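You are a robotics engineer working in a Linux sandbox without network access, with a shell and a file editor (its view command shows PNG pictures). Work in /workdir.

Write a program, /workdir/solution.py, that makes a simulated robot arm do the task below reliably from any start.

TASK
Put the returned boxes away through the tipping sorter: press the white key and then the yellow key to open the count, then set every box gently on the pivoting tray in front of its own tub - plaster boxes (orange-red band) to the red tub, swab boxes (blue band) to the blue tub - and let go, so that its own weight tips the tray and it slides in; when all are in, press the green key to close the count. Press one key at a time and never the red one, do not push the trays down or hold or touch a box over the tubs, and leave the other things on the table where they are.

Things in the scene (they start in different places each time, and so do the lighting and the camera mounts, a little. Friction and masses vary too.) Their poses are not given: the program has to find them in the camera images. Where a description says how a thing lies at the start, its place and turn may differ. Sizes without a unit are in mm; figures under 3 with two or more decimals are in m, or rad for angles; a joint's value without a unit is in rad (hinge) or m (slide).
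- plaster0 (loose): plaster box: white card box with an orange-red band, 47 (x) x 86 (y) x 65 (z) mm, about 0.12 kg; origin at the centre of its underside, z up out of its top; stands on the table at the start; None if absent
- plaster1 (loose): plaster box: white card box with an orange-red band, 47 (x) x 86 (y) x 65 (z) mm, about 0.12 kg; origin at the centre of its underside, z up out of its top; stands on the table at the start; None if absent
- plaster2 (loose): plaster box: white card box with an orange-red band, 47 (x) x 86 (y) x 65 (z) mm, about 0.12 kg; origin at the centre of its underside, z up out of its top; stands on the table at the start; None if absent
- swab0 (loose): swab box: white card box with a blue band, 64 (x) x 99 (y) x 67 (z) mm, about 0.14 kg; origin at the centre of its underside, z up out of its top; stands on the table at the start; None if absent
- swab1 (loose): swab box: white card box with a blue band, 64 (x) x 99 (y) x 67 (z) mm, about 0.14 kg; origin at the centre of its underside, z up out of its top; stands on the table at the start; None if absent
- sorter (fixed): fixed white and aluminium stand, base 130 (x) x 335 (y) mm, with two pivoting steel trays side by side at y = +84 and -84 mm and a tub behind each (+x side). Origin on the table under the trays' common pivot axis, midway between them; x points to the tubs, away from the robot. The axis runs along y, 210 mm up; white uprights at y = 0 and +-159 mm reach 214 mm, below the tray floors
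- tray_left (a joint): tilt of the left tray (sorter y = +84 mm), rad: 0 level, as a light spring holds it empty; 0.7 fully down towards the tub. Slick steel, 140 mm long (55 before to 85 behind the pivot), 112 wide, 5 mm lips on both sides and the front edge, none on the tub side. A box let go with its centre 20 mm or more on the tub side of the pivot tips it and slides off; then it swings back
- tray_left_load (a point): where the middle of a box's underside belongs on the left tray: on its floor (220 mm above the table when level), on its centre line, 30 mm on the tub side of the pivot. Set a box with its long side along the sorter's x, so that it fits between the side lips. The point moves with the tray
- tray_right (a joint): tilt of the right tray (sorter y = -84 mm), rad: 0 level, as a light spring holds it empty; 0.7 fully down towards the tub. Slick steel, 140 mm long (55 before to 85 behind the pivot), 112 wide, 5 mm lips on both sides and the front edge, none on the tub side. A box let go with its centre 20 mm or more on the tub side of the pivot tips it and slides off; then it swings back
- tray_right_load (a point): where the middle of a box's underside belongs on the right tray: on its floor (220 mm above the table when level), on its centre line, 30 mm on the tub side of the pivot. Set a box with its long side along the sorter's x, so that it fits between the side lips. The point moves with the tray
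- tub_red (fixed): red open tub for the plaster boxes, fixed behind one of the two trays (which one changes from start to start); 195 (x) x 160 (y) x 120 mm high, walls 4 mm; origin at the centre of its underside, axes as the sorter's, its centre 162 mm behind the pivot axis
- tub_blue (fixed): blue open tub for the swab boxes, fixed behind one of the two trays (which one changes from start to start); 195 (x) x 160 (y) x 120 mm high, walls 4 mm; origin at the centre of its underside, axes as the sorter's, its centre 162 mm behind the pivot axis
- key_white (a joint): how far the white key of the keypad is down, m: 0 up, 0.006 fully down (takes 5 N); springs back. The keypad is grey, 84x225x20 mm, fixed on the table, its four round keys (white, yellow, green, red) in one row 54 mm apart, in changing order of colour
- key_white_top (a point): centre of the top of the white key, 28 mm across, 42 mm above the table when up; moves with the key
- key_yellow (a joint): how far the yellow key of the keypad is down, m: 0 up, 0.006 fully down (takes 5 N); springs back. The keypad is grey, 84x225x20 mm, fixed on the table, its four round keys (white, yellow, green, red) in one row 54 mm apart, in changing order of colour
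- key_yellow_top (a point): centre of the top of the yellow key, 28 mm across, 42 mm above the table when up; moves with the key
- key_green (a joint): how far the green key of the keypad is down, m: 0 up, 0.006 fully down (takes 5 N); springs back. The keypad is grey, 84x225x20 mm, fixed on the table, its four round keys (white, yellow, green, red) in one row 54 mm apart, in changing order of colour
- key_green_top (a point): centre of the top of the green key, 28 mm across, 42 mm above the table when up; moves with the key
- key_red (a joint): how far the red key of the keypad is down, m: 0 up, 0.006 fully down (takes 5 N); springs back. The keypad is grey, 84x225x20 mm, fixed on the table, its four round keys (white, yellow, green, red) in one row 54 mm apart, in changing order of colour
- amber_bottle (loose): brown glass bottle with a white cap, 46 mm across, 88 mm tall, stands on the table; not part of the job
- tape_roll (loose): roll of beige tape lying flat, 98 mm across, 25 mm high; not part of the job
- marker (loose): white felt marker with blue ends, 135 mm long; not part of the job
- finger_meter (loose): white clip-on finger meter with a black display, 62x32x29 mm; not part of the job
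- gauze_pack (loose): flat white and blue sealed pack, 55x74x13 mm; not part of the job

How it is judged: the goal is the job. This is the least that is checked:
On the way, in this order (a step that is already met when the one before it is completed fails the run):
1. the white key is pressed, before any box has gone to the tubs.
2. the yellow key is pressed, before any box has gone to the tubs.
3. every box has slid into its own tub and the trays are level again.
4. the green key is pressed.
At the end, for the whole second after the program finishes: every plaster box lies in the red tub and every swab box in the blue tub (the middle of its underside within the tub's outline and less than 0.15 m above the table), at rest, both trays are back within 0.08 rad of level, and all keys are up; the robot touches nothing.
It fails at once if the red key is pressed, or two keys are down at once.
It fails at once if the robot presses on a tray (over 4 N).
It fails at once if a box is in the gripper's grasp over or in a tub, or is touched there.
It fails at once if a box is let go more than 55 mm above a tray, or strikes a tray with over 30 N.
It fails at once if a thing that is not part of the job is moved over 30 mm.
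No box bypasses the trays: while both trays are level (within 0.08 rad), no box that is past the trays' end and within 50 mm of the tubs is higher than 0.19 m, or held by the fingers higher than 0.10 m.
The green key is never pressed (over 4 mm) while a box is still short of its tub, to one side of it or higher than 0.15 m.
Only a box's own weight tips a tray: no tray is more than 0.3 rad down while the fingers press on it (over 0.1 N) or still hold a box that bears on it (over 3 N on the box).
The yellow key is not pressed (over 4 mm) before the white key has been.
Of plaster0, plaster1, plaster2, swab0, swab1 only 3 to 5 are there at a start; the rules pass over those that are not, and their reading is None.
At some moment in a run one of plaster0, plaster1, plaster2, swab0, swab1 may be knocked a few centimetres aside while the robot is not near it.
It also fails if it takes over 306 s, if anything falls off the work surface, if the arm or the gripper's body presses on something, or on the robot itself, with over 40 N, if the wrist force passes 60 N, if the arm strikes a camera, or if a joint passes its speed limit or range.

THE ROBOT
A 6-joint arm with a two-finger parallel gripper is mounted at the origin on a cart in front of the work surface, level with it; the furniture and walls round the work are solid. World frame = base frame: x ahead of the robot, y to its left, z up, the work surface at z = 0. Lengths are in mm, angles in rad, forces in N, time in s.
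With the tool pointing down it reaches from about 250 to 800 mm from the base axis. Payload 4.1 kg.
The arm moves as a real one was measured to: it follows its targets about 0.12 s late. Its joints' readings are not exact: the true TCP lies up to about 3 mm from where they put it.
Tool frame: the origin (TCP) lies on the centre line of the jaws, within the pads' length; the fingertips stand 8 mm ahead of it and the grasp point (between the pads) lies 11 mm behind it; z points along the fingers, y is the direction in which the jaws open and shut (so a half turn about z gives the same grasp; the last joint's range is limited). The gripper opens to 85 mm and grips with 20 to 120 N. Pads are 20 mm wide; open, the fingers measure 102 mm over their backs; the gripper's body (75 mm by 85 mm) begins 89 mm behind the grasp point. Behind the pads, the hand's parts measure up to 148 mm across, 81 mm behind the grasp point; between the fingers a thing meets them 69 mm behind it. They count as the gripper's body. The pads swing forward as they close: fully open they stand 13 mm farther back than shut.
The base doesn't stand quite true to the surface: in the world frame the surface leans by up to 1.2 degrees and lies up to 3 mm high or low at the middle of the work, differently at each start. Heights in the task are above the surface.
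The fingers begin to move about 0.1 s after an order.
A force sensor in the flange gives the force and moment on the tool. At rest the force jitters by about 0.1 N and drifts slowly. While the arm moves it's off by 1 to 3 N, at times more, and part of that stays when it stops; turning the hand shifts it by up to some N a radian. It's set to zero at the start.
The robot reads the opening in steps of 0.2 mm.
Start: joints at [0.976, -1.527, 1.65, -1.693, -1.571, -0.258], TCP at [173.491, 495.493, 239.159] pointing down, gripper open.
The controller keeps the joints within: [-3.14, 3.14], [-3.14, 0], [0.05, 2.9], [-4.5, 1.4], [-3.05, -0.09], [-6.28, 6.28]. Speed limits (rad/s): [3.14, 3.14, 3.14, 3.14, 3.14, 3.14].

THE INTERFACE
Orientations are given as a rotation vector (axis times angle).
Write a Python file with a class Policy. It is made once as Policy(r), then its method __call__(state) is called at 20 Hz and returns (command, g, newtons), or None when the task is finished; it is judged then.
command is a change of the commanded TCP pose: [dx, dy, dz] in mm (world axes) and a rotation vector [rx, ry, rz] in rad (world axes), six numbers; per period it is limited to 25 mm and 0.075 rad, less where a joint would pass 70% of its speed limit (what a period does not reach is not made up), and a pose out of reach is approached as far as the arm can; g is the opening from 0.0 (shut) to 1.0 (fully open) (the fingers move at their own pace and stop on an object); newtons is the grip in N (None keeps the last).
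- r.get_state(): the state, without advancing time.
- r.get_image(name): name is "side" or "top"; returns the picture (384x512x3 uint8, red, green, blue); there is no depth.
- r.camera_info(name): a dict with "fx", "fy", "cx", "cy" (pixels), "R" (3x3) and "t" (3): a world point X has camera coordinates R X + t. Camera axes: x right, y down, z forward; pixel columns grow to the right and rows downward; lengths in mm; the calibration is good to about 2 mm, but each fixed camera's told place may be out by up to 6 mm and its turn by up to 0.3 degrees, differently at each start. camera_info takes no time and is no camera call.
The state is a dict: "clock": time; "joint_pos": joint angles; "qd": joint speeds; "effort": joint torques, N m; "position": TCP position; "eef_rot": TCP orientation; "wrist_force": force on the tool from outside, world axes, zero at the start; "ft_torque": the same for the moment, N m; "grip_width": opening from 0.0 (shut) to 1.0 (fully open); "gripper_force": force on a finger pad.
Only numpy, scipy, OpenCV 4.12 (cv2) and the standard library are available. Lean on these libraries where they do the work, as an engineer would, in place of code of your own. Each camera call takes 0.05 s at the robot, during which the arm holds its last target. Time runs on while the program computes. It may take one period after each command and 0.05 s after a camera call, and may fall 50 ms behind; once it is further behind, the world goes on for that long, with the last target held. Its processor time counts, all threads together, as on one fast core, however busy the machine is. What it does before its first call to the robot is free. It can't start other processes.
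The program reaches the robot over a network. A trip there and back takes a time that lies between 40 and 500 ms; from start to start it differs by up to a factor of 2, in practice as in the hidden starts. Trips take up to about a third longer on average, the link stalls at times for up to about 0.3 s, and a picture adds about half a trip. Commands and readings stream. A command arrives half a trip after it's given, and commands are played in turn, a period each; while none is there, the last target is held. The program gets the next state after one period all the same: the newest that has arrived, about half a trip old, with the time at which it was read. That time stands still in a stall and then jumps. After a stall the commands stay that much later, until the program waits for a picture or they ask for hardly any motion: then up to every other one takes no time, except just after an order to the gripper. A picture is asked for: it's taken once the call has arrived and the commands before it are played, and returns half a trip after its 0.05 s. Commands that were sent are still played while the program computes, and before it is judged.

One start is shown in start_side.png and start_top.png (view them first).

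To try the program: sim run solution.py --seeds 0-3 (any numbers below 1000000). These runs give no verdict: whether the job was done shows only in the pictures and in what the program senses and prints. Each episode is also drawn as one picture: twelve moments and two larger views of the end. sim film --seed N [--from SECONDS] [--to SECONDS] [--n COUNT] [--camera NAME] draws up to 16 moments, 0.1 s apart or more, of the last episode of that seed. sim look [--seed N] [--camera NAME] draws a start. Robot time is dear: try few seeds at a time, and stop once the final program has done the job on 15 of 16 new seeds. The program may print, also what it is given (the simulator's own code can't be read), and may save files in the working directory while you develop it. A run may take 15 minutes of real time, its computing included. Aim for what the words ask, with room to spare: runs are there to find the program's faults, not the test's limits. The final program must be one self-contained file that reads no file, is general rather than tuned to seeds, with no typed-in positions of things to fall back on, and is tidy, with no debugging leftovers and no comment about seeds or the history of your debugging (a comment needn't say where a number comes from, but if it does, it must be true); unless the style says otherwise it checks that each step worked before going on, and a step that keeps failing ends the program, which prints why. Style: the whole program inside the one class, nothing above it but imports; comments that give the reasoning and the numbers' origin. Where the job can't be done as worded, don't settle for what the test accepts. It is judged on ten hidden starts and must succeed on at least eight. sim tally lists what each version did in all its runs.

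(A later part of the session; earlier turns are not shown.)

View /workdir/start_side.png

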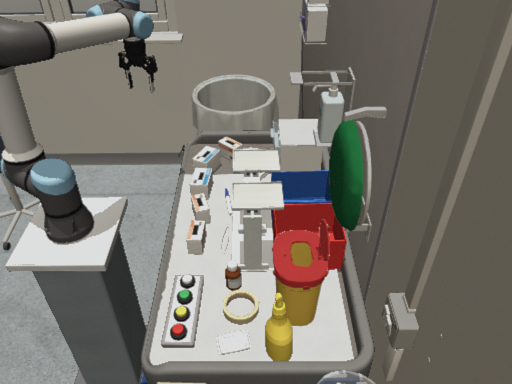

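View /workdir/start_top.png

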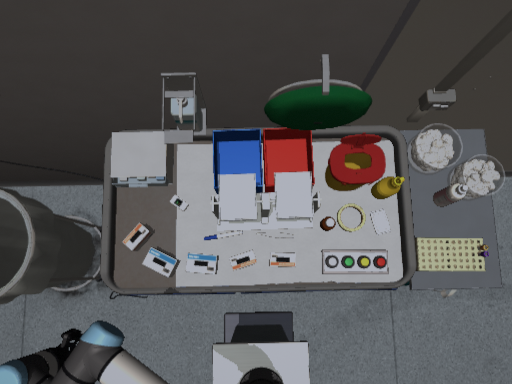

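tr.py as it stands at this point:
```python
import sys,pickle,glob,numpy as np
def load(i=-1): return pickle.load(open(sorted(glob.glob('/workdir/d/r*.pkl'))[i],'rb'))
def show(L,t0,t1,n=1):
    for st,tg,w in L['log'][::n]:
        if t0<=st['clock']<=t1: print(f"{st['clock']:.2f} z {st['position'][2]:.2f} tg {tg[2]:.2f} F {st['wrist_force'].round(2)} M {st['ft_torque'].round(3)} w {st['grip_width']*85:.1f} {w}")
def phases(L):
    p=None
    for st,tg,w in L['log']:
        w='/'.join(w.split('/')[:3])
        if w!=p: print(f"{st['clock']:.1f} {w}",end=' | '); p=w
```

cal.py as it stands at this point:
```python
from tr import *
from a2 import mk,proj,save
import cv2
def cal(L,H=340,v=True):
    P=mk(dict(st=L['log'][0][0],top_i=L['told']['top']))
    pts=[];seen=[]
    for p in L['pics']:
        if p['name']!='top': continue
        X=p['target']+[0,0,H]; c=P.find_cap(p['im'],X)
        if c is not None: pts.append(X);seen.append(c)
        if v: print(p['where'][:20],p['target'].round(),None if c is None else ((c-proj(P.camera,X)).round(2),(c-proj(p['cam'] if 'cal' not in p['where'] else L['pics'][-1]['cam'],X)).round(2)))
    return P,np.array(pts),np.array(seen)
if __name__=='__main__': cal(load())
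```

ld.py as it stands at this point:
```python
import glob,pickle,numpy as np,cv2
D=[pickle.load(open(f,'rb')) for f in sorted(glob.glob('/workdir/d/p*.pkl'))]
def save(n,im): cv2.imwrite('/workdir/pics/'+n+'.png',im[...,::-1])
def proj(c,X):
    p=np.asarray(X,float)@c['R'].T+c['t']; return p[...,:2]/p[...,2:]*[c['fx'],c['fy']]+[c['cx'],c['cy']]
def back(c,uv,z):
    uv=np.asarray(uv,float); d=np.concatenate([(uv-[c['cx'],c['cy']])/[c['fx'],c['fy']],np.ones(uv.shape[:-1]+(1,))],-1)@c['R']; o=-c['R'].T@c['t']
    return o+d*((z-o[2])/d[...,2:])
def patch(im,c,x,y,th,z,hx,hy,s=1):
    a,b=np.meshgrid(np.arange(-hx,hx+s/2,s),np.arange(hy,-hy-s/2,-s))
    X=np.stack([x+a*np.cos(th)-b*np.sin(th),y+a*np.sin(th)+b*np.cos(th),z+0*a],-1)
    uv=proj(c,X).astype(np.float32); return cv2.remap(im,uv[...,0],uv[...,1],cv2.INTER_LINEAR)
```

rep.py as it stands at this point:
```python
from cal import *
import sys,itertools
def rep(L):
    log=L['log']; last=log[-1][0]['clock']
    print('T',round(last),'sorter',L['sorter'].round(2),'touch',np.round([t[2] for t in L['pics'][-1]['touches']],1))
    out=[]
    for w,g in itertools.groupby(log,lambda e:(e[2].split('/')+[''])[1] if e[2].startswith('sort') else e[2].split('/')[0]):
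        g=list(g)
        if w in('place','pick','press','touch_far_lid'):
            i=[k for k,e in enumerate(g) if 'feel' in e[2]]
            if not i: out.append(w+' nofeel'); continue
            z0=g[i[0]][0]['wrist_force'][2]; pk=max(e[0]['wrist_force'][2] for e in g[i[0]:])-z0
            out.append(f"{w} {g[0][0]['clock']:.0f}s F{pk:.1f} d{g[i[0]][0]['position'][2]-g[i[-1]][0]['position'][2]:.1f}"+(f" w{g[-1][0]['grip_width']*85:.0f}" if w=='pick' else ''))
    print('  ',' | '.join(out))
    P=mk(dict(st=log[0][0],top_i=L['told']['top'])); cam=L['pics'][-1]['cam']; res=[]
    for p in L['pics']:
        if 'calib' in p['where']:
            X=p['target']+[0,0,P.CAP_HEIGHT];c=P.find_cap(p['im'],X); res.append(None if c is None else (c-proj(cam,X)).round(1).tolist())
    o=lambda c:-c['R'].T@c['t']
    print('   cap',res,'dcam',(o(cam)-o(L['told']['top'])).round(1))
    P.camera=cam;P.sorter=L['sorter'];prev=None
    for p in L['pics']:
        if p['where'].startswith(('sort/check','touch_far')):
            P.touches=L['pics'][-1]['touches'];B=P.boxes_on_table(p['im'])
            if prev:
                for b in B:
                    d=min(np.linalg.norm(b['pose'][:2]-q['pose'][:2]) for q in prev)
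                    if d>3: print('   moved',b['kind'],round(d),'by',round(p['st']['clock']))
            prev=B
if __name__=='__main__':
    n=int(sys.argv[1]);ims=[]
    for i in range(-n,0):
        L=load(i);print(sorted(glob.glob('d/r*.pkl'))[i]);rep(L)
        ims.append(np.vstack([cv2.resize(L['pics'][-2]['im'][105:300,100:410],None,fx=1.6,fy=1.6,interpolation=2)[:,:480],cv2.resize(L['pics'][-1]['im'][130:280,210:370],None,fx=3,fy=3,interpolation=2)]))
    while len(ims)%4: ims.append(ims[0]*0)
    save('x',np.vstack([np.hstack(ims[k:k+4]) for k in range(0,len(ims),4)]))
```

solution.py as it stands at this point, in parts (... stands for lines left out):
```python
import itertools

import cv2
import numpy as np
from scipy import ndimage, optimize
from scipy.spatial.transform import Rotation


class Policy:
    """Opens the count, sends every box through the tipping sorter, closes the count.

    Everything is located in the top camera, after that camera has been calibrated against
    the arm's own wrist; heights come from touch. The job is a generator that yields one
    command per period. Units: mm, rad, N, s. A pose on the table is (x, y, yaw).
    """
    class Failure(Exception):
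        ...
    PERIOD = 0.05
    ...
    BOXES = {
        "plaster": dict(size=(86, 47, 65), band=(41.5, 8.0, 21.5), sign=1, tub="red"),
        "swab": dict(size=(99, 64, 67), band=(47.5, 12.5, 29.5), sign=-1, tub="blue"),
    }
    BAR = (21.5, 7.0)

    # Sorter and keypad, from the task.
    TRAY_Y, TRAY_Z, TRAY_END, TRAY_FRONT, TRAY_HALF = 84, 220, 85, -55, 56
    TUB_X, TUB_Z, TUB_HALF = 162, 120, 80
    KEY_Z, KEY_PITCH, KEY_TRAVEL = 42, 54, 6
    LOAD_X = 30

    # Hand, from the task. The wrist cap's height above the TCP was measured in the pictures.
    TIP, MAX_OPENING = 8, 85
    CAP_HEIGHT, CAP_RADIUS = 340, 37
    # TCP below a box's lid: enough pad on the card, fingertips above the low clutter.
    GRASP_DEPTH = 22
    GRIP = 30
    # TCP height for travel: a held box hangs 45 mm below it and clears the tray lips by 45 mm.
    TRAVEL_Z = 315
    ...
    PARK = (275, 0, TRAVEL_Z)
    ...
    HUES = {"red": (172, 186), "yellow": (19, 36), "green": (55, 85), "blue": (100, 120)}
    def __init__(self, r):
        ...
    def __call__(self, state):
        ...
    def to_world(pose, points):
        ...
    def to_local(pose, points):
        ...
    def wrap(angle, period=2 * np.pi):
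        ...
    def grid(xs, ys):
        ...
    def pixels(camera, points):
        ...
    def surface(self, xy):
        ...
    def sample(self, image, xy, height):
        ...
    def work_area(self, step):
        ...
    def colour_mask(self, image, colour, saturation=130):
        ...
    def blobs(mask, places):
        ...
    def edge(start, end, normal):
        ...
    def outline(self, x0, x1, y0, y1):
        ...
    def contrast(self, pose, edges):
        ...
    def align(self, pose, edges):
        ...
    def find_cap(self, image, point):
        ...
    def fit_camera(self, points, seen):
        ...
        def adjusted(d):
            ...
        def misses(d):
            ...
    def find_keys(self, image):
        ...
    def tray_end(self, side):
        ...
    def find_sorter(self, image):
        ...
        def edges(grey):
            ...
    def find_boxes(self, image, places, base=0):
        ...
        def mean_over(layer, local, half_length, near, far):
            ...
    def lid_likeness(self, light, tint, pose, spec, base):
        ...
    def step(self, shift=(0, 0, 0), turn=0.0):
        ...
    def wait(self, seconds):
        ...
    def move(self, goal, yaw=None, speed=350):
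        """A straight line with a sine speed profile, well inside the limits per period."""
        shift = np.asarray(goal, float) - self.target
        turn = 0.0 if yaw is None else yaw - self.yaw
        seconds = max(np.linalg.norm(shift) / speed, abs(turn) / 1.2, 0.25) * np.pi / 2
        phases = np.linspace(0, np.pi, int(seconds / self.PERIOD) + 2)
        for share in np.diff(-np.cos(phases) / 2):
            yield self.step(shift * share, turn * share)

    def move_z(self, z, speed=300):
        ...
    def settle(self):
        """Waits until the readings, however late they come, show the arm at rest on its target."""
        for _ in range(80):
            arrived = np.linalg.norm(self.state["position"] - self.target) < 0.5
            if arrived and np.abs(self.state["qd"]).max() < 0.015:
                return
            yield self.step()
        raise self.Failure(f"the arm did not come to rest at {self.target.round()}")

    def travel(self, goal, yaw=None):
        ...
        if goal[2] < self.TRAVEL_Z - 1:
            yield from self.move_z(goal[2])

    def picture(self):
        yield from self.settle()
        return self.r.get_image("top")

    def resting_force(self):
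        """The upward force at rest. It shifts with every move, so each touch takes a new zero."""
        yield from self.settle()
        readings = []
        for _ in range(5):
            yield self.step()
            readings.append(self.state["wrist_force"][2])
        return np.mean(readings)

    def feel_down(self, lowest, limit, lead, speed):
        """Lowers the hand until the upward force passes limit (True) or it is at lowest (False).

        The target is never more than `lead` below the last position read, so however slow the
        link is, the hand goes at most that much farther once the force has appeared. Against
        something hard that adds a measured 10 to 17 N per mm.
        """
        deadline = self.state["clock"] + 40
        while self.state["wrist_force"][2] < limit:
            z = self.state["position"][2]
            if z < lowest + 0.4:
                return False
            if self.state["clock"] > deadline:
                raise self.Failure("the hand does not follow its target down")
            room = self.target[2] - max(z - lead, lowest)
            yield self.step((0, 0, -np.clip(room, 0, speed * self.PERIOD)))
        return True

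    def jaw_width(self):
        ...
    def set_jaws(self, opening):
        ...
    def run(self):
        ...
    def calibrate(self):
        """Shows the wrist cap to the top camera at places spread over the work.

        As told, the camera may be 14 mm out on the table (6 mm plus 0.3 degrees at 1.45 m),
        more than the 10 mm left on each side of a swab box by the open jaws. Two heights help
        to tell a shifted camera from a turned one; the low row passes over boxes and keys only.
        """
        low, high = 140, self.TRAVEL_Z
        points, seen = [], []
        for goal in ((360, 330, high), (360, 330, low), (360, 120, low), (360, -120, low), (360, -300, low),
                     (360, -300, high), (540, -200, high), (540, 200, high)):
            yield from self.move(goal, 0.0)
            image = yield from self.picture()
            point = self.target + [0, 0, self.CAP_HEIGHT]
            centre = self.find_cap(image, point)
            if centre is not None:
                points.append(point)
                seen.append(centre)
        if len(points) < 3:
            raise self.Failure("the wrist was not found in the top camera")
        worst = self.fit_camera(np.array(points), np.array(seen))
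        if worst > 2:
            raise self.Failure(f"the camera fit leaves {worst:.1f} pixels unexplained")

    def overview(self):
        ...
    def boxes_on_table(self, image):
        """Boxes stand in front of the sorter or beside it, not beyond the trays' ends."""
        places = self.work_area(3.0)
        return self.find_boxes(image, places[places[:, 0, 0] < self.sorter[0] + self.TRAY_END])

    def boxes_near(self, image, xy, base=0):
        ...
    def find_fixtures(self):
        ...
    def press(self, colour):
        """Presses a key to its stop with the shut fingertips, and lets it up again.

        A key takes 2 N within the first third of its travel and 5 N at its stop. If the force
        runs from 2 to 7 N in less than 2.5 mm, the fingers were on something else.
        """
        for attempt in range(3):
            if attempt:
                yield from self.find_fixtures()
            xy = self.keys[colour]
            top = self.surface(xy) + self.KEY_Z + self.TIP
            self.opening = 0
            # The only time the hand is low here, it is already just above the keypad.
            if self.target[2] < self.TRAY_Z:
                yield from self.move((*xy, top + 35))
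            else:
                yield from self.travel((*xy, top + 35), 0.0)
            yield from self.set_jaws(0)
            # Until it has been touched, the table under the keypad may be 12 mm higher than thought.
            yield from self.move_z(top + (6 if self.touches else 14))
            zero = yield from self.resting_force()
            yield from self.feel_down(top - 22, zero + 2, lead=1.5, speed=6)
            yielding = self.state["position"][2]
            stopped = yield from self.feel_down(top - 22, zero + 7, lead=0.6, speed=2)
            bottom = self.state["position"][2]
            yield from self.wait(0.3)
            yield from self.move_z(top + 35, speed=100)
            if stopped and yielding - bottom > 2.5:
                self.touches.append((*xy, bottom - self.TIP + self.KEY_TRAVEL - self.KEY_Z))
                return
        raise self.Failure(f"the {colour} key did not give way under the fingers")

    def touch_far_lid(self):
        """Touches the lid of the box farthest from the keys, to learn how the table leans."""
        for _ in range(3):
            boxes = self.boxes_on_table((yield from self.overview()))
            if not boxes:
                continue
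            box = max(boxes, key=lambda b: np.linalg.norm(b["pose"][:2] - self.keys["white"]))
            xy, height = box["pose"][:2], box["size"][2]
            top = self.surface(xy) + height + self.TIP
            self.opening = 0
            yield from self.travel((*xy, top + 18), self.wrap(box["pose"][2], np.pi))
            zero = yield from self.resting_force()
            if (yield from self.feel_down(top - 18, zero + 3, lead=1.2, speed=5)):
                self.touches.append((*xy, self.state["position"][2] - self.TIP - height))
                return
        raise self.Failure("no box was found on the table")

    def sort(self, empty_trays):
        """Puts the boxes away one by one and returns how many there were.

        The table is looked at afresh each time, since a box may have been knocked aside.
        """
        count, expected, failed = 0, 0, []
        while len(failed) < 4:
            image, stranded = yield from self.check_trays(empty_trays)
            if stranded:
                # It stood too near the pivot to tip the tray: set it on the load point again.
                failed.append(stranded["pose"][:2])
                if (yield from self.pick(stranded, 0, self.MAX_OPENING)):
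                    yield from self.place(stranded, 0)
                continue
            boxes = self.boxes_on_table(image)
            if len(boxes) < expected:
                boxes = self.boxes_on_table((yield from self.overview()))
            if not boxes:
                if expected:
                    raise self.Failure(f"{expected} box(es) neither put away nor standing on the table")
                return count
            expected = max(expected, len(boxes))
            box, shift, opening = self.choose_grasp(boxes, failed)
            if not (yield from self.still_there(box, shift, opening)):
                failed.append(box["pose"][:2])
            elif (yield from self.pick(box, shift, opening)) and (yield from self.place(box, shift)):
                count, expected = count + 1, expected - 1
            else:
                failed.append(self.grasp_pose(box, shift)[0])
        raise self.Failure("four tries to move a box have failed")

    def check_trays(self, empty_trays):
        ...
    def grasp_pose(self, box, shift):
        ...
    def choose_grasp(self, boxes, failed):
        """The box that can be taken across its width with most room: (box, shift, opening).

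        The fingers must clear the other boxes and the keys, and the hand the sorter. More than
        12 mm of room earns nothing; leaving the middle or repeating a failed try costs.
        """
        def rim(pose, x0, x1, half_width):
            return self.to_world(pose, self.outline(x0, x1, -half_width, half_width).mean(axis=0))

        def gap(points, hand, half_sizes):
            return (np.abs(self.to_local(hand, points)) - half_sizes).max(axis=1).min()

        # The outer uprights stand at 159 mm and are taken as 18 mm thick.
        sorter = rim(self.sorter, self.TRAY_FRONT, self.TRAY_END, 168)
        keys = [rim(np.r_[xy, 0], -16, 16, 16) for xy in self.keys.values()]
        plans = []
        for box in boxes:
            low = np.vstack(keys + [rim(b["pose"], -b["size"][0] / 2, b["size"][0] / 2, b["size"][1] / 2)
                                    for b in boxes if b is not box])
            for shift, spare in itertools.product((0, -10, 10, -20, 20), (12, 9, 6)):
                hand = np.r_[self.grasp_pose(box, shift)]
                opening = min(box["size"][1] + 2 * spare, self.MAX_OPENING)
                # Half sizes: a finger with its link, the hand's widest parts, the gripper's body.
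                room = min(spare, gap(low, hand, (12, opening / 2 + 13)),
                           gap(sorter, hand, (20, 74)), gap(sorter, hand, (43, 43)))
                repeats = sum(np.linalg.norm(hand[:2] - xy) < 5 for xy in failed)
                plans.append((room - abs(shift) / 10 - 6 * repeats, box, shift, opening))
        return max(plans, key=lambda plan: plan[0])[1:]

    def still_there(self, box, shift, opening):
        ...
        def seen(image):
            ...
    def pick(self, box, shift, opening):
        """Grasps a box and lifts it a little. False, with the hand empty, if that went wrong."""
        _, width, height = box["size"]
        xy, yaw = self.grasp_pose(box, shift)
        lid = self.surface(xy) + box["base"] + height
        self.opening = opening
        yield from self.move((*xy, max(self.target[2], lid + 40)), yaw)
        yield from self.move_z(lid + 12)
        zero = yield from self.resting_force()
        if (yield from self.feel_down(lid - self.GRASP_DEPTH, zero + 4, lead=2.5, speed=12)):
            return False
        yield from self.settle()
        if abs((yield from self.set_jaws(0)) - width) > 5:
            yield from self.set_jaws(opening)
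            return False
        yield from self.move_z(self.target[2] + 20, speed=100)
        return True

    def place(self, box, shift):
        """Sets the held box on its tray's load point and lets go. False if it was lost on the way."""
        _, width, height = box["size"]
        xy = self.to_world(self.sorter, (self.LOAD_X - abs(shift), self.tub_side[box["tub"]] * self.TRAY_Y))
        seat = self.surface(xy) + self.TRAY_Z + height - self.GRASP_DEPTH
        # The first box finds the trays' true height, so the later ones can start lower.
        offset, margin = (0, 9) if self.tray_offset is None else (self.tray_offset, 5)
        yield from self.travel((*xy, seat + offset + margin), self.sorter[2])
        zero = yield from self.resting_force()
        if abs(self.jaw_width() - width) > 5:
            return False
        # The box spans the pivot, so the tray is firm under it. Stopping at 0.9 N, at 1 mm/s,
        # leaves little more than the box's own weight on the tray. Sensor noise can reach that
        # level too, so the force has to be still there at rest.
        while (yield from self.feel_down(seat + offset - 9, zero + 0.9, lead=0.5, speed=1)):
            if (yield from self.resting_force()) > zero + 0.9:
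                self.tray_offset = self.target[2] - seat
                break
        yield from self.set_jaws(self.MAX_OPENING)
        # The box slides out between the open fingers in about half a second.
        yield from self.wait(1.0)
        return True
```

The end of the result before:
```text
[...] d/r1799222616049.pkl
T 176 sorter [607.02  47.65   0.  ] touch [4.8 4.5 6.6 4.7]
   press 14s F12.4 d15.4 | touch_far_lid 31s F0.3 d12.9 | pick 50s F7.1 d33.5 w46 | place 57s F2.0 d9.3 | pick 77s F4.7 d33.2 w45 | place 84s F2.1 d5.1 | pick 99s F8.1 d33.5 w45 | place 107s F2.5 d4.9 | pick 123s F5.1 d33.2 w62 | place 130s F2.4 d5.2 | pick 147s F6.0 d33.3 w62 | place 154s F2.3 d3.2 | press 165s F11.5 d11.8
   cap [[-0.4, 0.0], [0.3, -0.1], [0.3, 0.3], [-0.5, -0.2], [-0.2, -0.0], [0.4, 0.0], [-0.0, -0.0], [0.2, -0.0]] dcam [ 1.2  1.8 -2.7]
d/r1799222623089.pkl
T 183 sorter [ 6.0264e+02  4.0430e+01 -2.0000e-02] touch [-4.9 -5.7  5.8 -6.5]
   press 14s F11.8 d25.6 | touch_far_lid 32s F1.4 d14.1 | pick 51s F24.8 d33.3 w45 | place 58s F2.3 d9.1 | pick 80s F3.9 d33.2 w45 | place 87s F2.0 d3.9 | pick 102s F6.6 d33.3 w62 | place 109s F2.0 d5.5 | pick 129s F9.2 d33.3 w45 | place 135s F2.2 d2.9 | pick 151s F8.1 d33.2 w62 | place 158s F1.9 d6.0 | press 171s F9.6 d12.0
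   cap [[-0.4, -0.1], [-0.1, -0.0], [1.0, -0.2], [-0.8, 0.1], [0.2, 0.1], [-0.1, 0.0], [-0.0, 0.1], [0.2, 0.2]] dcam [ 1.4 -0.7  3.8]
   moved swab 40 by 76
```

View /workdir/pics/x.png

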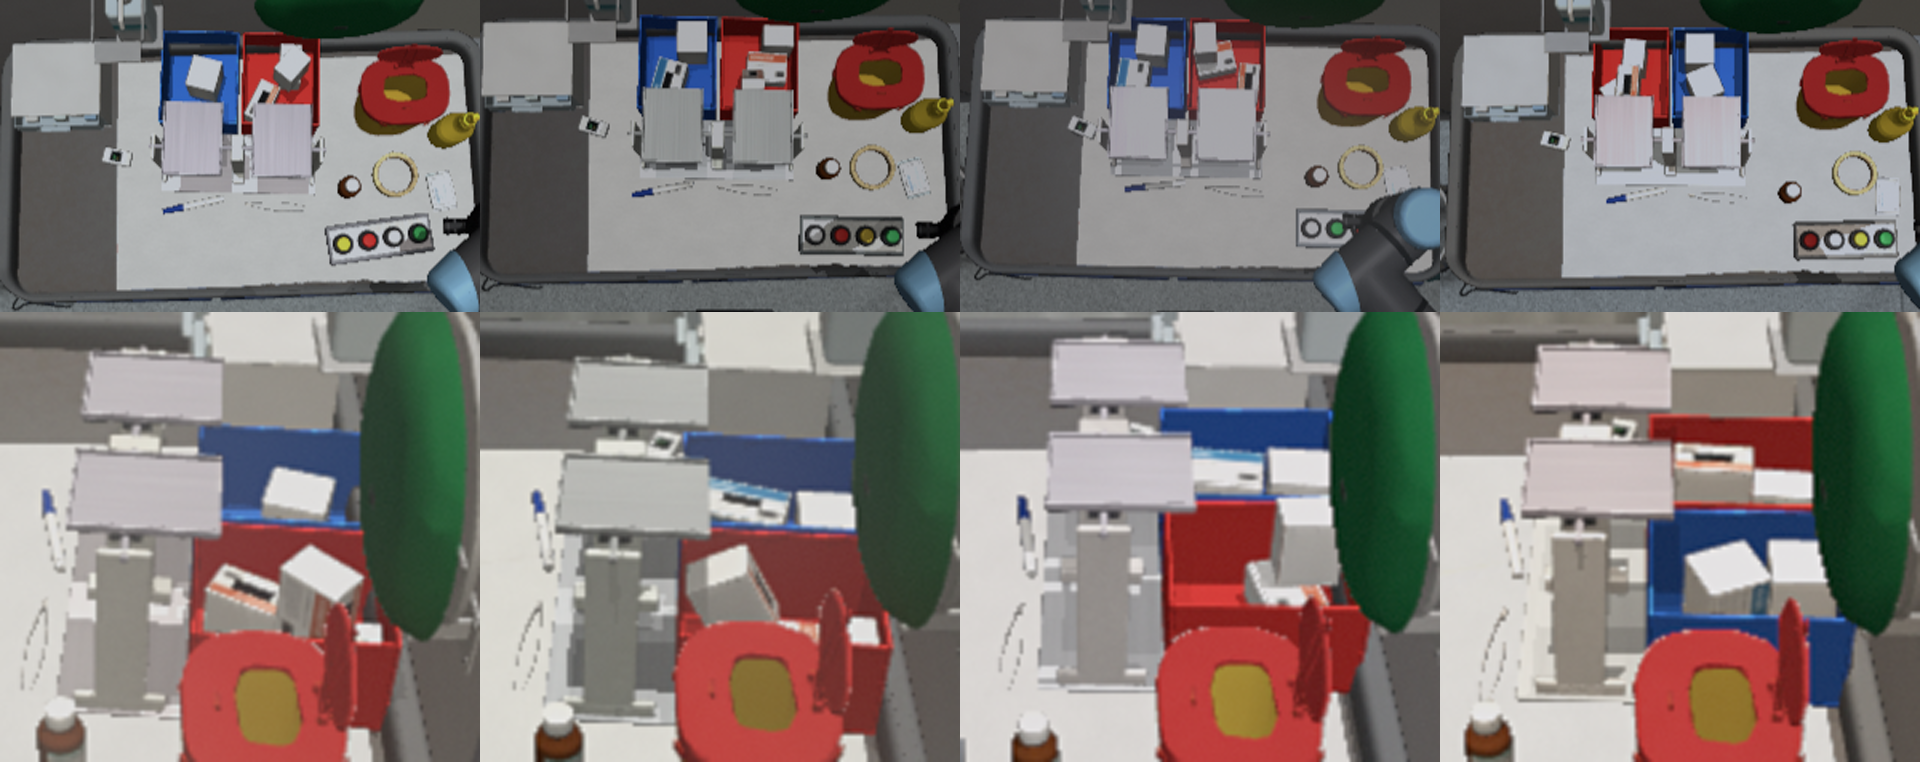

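```bash
cd /workdir; python3 -c "
from tr import *
for i in (-4,-1):
  L=load(i);g=L['log']
  k=int(np.argmax([np.abs(e[0]['qd']).max() for e in g]))
  for e in g[k-8:k+3]: print(round(e[0]['clock'],2),e[0]['qd'].round(2),e[1].round(),e[2])
  k=int(np.argmax([e[0]['wrist_force'][2] for e in g]));show(L,g[k][0]['clock']-.2,g[k][0]['clock']+.3)
  print('max off at rest',max(np.linalg.norm(e[0]['position']-e[1]) for e in g if e[2].endswith('resting_force')))
"
cat > test_tail.py <<'E'

class Policy(Base):
    def run(s):
        yield from s.calibrate()
        yield from s.find_fixtures()
        yield from s.press("white")
        yield from s.touch_far_lid()
        im=yield from s.find_fixtures()
        B=s.boxes_on_table(im); G=[]
        for b in B:
            xy,yaw=s.grasp_pose(b,0); lid=s.surface(xy)+b['size'][2]
            s.opening=b['size'][1]+21
            yield from s.travel((*xy,lid+40),yaw)
            yield from s.move_z(lid-22,80); yield from s.settle()
            yield from s.set_jaws(0); yield from s.set_jaws(b['size'][1]+21)
        A=s.boxes_on_table((yield from s.overview()))
        for b in B:
            a=min(A,key=lambda a:np.linalg.norm(a['pose'][:2]-b['pose'][:2]))
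            print(b['kind'],b['pose'].round(2),'moved',(a['pose']-b['pose']).round(2))
        if s.sorter[1]<10:
            b,sh,op=s.choose_grasp(A,[])
            yield from s.still_there(b,sh,op); yield from s.pick(b,sh,op)
            s.LOAD_X=3; yield from s.place(b,sh); s.LOAD_X=30
            _,st=yield from s.check_trays(im); print('stranded',st and s.to_local(s.sorter,st['pose'][:2]))
            print((yield from s.pick(st,0,85)), s.state['wrist_force']); print((yield from s.place(st,0)))
            print((yield from s.check_trays(im))[1], s.state['clock'])
E
sed -i 's/(360, 120, low), (360, -120, low), (360, -300, low),/(360, 210, low), (360, -210, low), (360, -330, low),/; s/(360, -300, high), (540, -200, high)/(360, -330, high), (540, -200, high)/' solution.py
sed 's/^class Policy:/class Base:/' solution.py | cat - test_tail.py > t.py; sim run t.py --seeds 0,3,11 
```

```text
100.83 [ 0.79  0.16 -0.06 -0.09  0.    1.52] [287. 110. 315.] sort/still_there/travel/move
100.88 [ 0.85  0.19 -0.08 -0.11 -0.    1.65] [289. 124. 315.] sort/still_there/travel/move
100.92 [ 0.91  0.23 -0.1  -0.13  0.    1.77] [290. 139. 315.] sort/still_there/travel/move
100.97 [ 0.96  0.26 -0.11 -0.15  0.    1.87] [292. 154. 315.] sort/still_there/travel/move
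101.03 [ 0.99  0.3  -0.14 -0.17  0.    1.96] [294. 170. 315.] sort/still_there/travel/move
101.07 [ 1.01  0.34 -0.16 -0.18 -0.    2.01] [295. 186. 315.] sort/still_there/travel/move
101.12 [ 1.02  0.38 -0.18 -0.19 -0.    2.07] [297. 202. 315.] sort/still_there/travel/move
101.17 [ 1.02  0.42 -0.21 -0.21  0.    2.1 ] [299. 218. 315.] sort/still_there/travel/move
101.22 [ 1.01  0.45 -0.24 -0.21  0.    2.12] [301. 234. 315.] sort/still_there/travel/move
101.28 [ 0.98  0.49 -0.27 -0.22 -0.    2.12] [302. 250. 315.] sort/still_there/travel/move
101.33 [ 0.95  0.51 -0.3  -0.22 -0.    2.1 ] [304. 266. 315.] sort/still_there/travel/move
135.65 z 49.61 tg 49.56 F [6.75 7.41 0.07] M [ 0.223 -0.213 -0.117] w 84.9 sort/pick/set_jaws
135.70 z 49.59 tg 49.56 F [ 6.88  7.39 -0.05] M [ 0.22  -0.216 -0.115] w 84.5 sort/pick/set_jaws
135.75 z 49.57 tg 49.56 F [ 6.65  7.54 -0.17] M [ 0.231 -0.219 -0.114] w 77.8 sort/pick/set_jaws
135.80 z 49.59 tg 49.56 F [ 6.88  7.54 -0.26] M [ 0.227 -0.213 -0.116] w 70.5 sort/pick/set_jaws
135.85 z 49.59 tg 49.56 F [ 0.83  6.99 30.92] M [ 0.039  1.649 -0.107] w 63.2 sort/pick/set_jaws
135.90 z 49.99 tg 49.56 F [6.5  7.37 7.08] M [ 0.177 -0.007 -0.107] w 62.4 sort/pick/set_jaws
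135.95 z 50.00 tg 49.56 F [6.31 7.2  7.38] M [ 0.206  0.063 -0.108] w 62.4 sort/pick/set_jaws
136.00 z 49.99 tg 49.56 F [6.4  7.29 7.36] M [ 0.199  0.07  -0.108] w 62.4 sort/pick/set_jaws
136.05 z 50.01 tg 49.56 F [6.33 7.12 7.33] M [ 0.208  0.067 -0.106] w 62.4 sort/pick/set_jaws
136.10 z 50.00 tg 49.56 F [6.37 7.26 7.18] M [ 0.208  0.066 -0.114] w 62.4 sort/pick/set_jaws
136.15 z 50.01 tg 49.56 F [6.4  7.06 7.29] M [ 0.212  0.067 -0.112] w 62.4 sort/pick/set_jaws
max off at rest 0.19077077932279154
48.89 [ 0.46  0.05 -0.02 -0.03 -0.    1.24] [279.  55. 315.] sort/still_there/travel/move
48.94 [ 0.5   0.06 -0.02 -0.04  0.    1.37] [279.  63. 315.] sort/still_there/travel/move
48.99 [ 0.54  0.08 -0.03 -0.05 -0.    1.48] [280.  72. 315.] sort/still_there/travel/move
49.04 [ 0.58  0.09 -0.04 -0.05  0.    1.58] [280.  80. 315.] sort/still_there/travel/move
49.09 [ 0.61  0.11 -0.04 -0.07  0.    1.67] [281.  89. 315.] sort/still_there/travel/move
49.14 [ 0.64  0.12 -0.05 -0.07  0.    1.73] [282.  98. 315.] sort/still_there/travel/move
49.19 [ 0.65  0.14 -0.06 -0.08 -0.    1.78] [282. 107. 315.] sort/still_there/travel/move
49.24 [ 0.66  0.15 -0.06 -0.09 -0.    1.81] [283. 115. 315.] sort/still_there/travel/move
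49.29 [ 0.66  0.17 -0.07 -0.09 -0.    1.82] [283. 123. 315.] sort/still_there/travel/move
49.34 [ 0.65  0.18 -0.08 -0.1   0.    1.81] [284. 131. 315.] sort/still_there/travel/move
49.39 [ 0.64  0.19 -0.08 -0.1   0.    1.78] [284. 139. 315.] sort/still_there/travel/move
56.71 z 45.55 tg 45.54 F [ 4.56 -6.37  0.41] M [-0.379 -0.298 -0.305] w 71.0 sort/pick/set_jaws
56.76 z 45.54 tg 45.54 F [ 4.73 -6.4   0.38] M [-0.379 -0.308 -0.296] w 67.4 sort/pick/set_jaws
56.81 z 45.54 tg 45.54 F [ 4.63 -6.29  0.13] M [-0.386 -0.312 -0.307] w 60.1 sort/pick/set_jaws
56.86 z 45.53 tg 45.54 F [ 4.71 -6.49  0.42] M [-0.377 -0.309 -0.304] w 52.6 sort/pick/set_jaws
56.91 z 45.58 tg 45.54 F [-3.   -7.   25.05] M [-0.621  2.149 -0.286] w 45.8 sort/pick/set_jaws
56.96 z 45.86 tg 45.54 F [ 4.91 -6.04  5.75] M [-0.293 -0.236 -0.31 ] w 45.6 sort/pick/set_jaws
57.01 z 45.87 tg 45.54 F [ 4.81 -6.13  5.67] M [-0.334 -0.209 -0.302] w 45.6 sort/pick/set_jaws
57.06 z 45.86 tg 45.54 F [ 4.72 -6.23  5.77] M [-0.33  -0.198 -0.31 ] w 45.6 sort/pick/set_jaws
57.11 z 45.86 tg 45.54 F [ 4.94 -6.11  5.55] M [-0.326 -0.206 -0.315] w 45.6 sort/pick/set_jaws
57.16 z 45.85 tg 45.54 F [ 4.82 -6.24  5.86] M [-0.332 -0.203 -0.303] w 45.6 sort/pick/set_jaws
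max off at rest 0.25533121903873823
seed 0: ran (109.18 s, 2.8 s of it while the program computed)
  peaks (forces smoothed over 0.04 s; joint_speed as a share of its limit): {'wrist_N': 13.11, 'joint_speed': 0.63}
  printed:
    plaster [427.05  51.86   2.62] moved [-0.07 -0.25  0.01]
    plaster [586.04 367.29   2.28] moved [-6.958e+01  7.220e+00 -1.000e-02]
    swab [433.45 287.31   5.23] moved [-0.4  -0.13 -0.01]
    stranded [  2.66826006 -84.62963443]
    True [ 8.11483248 -8.94938322 -1.78390544]
    True
    None 107.6833
seed 3: ran (86.56 s, 2.73 s of it while the program computed)
  peaks (forces smoothed over 0.04 s; joint_speed as a share of its limit): {'wrist_N': 11.37, 'joint_speed': 0.58}
  printed:
    plaster [431.83  35.48   3.04] moved [ 0.13 -0.92  0.02]
    plaster [426.85 230.59   5.31] moved [-0.42 -0.29  0.  ]
    plaster [ 434.91 -108.54    5.05] moved [ 0.02  0.1  -0.  ]
    swab [402.28 431.88   1.87] moved [ 1.72  0.44 -0.  ]
    swab [534.69 322.9    3.64] moved [ 0.83 -1.   -0.01]
seed 11: ran (81.74 s, 3.04 s of it while the program computed)
  peaks (forces smoothed over 0.04 s; joint_speed as a share of its limit): {'wrist_N': 10.38, 'joint_speed': 0.42}
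  printed:
    plaster [414.57 -88.28   2.45] moved [ 0.85  0.47 -0.01]
    plaster [434.14 136.52   1.32] moved [ 1.59 -0.41 -0.01]
    swab [443.66 291.75   1.7 ] moved [ 1.82  0.19 -0.02]
    swab [530.1  430.43   5.99] moved [-0.44 -1.36 -0.01]
seed 0 drawn, picture: /workdir/pics/film_23_0.png
seed 3 drawn, picture: /workdir/pics/film_23_3.png
seed 11 drawn, picture: /workdir/pics/film_23_11.png
3 run
```

```bash
cd /workdir; sim film --seed 0 --from 40 --to 62 --n 16 --camera top
```

```text
picture: /workdir/pics/part_1_0.png
```

View /workdir/pics/part_1_0.png

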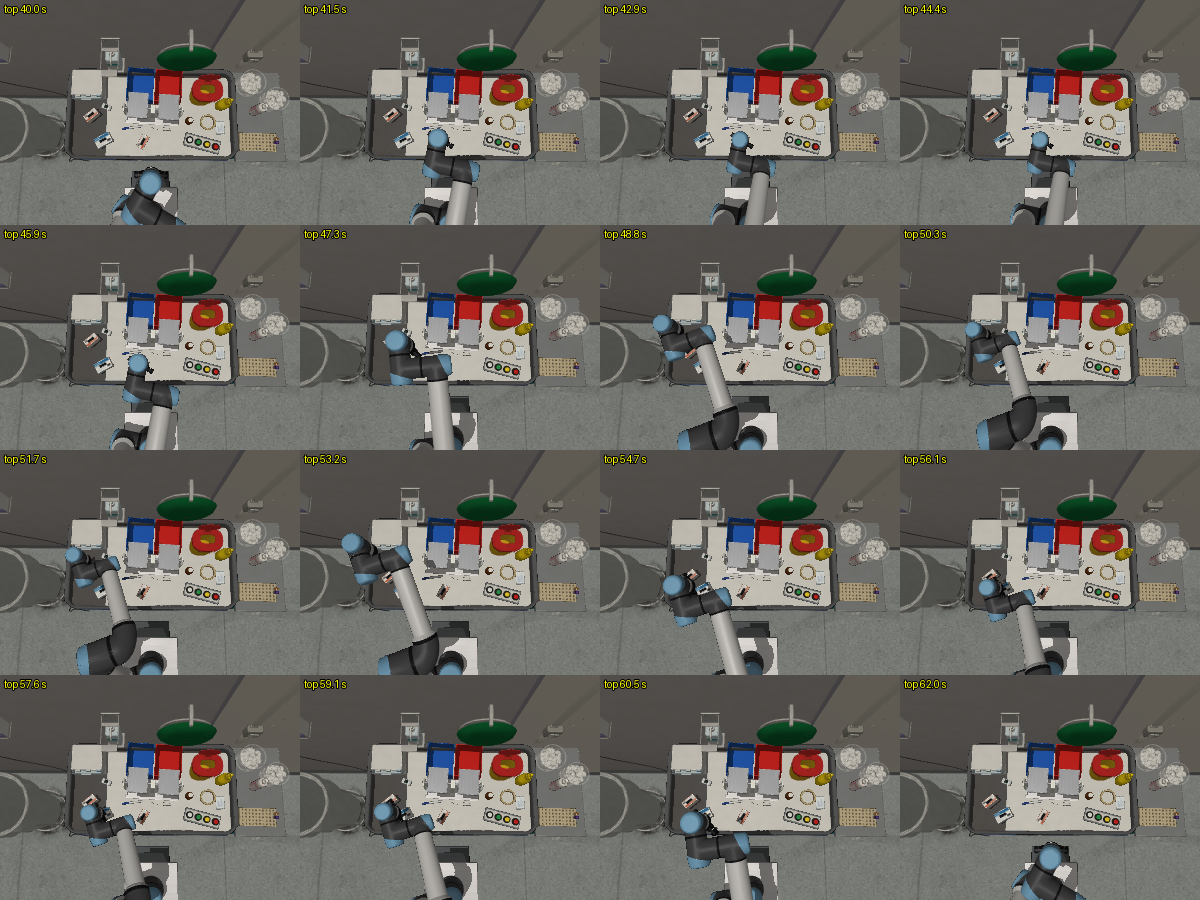

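```bash
cd /workdir; python3 - <<'E'
s=open('solution.py').read()
def rp(a,b):
    global s
    assert s.count(a)==1,a
    s=s.replace(a,b)
rp('''        """A straight line with a sine speed profile, well inside the limits per period."""
''','''        """A straight line with a sine speed profile, well inside the limits per period.

        The controller drops whatever needs over 2.2 rad/s of a joint. The last joint has to make
        up for the base's swing as well as turn the hand, so their sum is kept to 1.8 rad/s.
        """
''')
rp('''        seconds = max(np.linalg.norm(shift) / speed, abs(turn) / 1.2, 0.25) * np.pi / 2
''','''        swing = np.linalg.norm(shift[:2]) / self.PARK[0]
        seconds = max(np.linalg.norm(shift) / speed, abs(turn) / 1.2, (abs(turn) + swing) / 1.8, 0.25) * np.pi / 2
''')
rp('self.state["position"] - self.target) < 0.5','self.state["position"] - self.target) < 0.8')
rp('''        """Boxes stand in front of the sorter or beside it, not beyond the trays' ends."""
        places = self.work_area(3.0)
        return self.find_boxes(image, places[places[:, 0, 0] < self.sorter[0] + self.TRAY_END])
''','''        """The boxes in front of the sorter or beside it; those in the tubs are left out."""
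        def put_away(box):
            x, y = self.to_local(self.sorter, box["pose"][:2])
            return x > 0 and abs(y) < self.TRAY_Y + self.TUB_HALF

        places = self.work_area(3.0)
        boxes = self.find_boxes(image, places[places[:, 0, 0] < self.sorter[0] + self.TUB_X])
        return [box for box in boxes if not put_away(box)]
''')
rp('''        # The outer uprights stand at 159 mm and are taken as 18 mm thick.
        sorter = rim(self.sorter, self.TRAY_FRONT, self.TRAY_END, 168)
''','''        # The trays, and the outer uprights at 159 mm with an allowance for their size.
        sorter = np.vstack([rim(self.sorter, self.TRAY_FRONT, self.TRAY_END, self.TRAY_Y + self.TRAY_HALF),
                            rim(self.sorter, -30, 30, 170)])
''')
rp('''            return False
        yield from self.settle()
        if abs((yield from self.set_jaws(0)) - width) > 5:
            yield from self.set_jaws(opening)
''','''            print(f"The fingers met something on the way down to a {box['kind']} box.")
            return False
        yield from self.settle()
        # The pads swing down as they close, and at full speed they would jolt the box.
        for self.opening in np.arange(opening, width - 6, -1.5):
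            yield self.step()
        if abs((yield from self.set_jaws(0)) - width) > 5:
            print(f"The jaws stopped at {self.jaw_width():.0f} mm on a {box['kind']} box.")
            yield from self.set_jaws(opening)
''')
rp('''        for self.opening in np.arange(opening, width - 6, -1.5):
            yield self.step()
''','''        while self.opening > width - 6:
            self.opening -= 1.5
            yield self.step()
''')
rp('''        if abs(self.jaw_width() - width) > 5:
            return False
''','''        if abs(self.jaw_width() - width) > 5:
            print(f"A {box['kind']} box slipped on the way to its tray.")
            return False
''')
rp('''                self.tray_offset = self.target[2] - seat
                break
''','''                self.tray_offset = self.target[2] - seat
                break
        else:
            # Going lower would push the tray down. Whether the box went in is checked next.
            print(f"The tray gave no resistance under a {box['kind']} box.")
''')
rp('''                # It stood too near the pivot to tip the tray: set it on the load point again.
''','''                print(f"A {stranded['kind']} box stands too near the pivot; setting it down again.")
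''')
rp('''        count, expected, failed = 0, 0, []
''','''        count, expected, failed, last_seen = 0, 0, [], []
''')
rp('''            expected = max(expected, len(boxes))
''','''            expected = max(expected, len(boxes))
            for box in boxes:
                moved = min((np.linalg.norm(box["pose"][:2] - b["pose"][:2]) for b in last_seen), default=0)
                if moved > 5:
                    print(f"A {box['kind']} box has moved {moved:.0f} mm since the last look.")
            last_seen = boxes
''')
rp('''        raise self.Failure("no box was found on the table")''','''        raise self.Failure("no box could be found and touched on the table")''')
rp('''    # Hand, from the task. The wrist cap's height above the TCP was measured in the pictures.
''','''    # The hand, from the task. The wrist cap's height above the TCP and its radius were
    # estimated from top pictures of the arm in known poses.
''')
open('solution.py','w').write(s)
E
cat > mg.py <<'E'
from cal import *
from ld import D
import solution
T=[];F=[];CH=[]
orig=solution.Policy.lid_likeness
def spy(s,*a):
    v=orig(s,*a); (T if v>.68 else F).append(v); return v
solution.Policy.lid_likeness=spy
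for d in D:
    P=mk(d);P.sorter=P.find_sorter(d['top'])[0];print(len(P.boxes_on_table(d['top'])),end=' ')
for i in range(-4,0):
    L=load(i);P=mk(dict(st=L['log'][0][0],top_i=L['pics'][-1]['cam']));P.sorter=L['sorter'];P.touches=L['pics'][-1]['touches']
    ref=[p for p in L['pics'] if p['where'].startswith('find_fix')][-1]['im']
    print([p['where'].split('/')[1][:5] for p in L['pics'] if p['where'].startswith('sort')])
    for p in L['pics']:
        if p['where'].startswith('sort/check'):
            P.boxes_on_table(p['im'])
            for sd in(1,-1):
                pl=P.to_world(P.sorter,P.grid(np.arange(-50,81,3.),np.arange(-51,52,3.))+(0,84*sd));b,n=(P.sample(q,pl,220).astype(float) for q in(ref,p['im']));CH.append(np.abs(b-n).max())
print(np.sort(T)[:5].round(2),np.sort(np.nan_to_num(F))[-5:].round(2),max(CH))
E
python3 mg.py; sim run solution.py --seeds 100-103
```

```text
3 3 5 5 4 5 5 5 4 4 4 4 3 5 ['still', 'check', 'still', 'check', 'still', 'check', 'still', 'check']
['still', 'check', 'still', 'check', 'still', 'check', 'still', 'check', 'still', 'check']
['still', 'check', 'still', 'check', 'still', 'check', 'still', 'check', 'still', 'check']
['still', 'check', 'still', 'check', 'still', 'check', 'still', 'check', 'still', 'check']
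[0.76 0.79 0.85 0.85 0.86] [0.61 0.63 0.67 0.67 0.67] 5.0
seed 100: ran (184.9 s, 7.31 s of it while the program computed)
  peaks (forces smoothed over 0.04 s; joint_speed as a share of its limit): {'wrist_N': 13.27, 'joint_speed': 0.54}
  printed:
    Done at 184 s: 5 boxes put away, count closed.
seed 101: ran (163.94 s, 6.79 s of it while the program computed)
  peaks (forces smoothed over 0.04 s; joint_speed as a share of its limit): {'wrist_N': 12.99, 'joint_speed': 0.54}
  printed:
    Done at 163 s: 4 boxes put away, count closed.
seed 102: ran (192.04 s, 7.76 s of it while the program computed)
  peaks (forces smoothed over 0.04 s; joint_speed as a share of its limit): {'wrist_N': 12.29, 'joint_speed': 0.34}
  printed:
    Done at 191 s: 5 boxes put away, count closed.
seed 103: ran (192.33 s, 8.24 s of it while the program computed)
  peaks (forces smoothed over 0.04 s; joint_speed as a share of its limit): {'wrist_N': 11.9, 'joint_speed': 0.5}
  printed:
    Done at 191 s: 5 boxes put away, count closed.
seed 100 drawn, picture: /workdir/pics/film_27_100.png
seed 101 drawn, picture: /workdir/pics/film_27_101.png
seed 102 drawn, picture: /workdir/pics/film_27_102.png
seed 103 drawn, picture: /workdir/pics/film_27_103.png
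4 run
```

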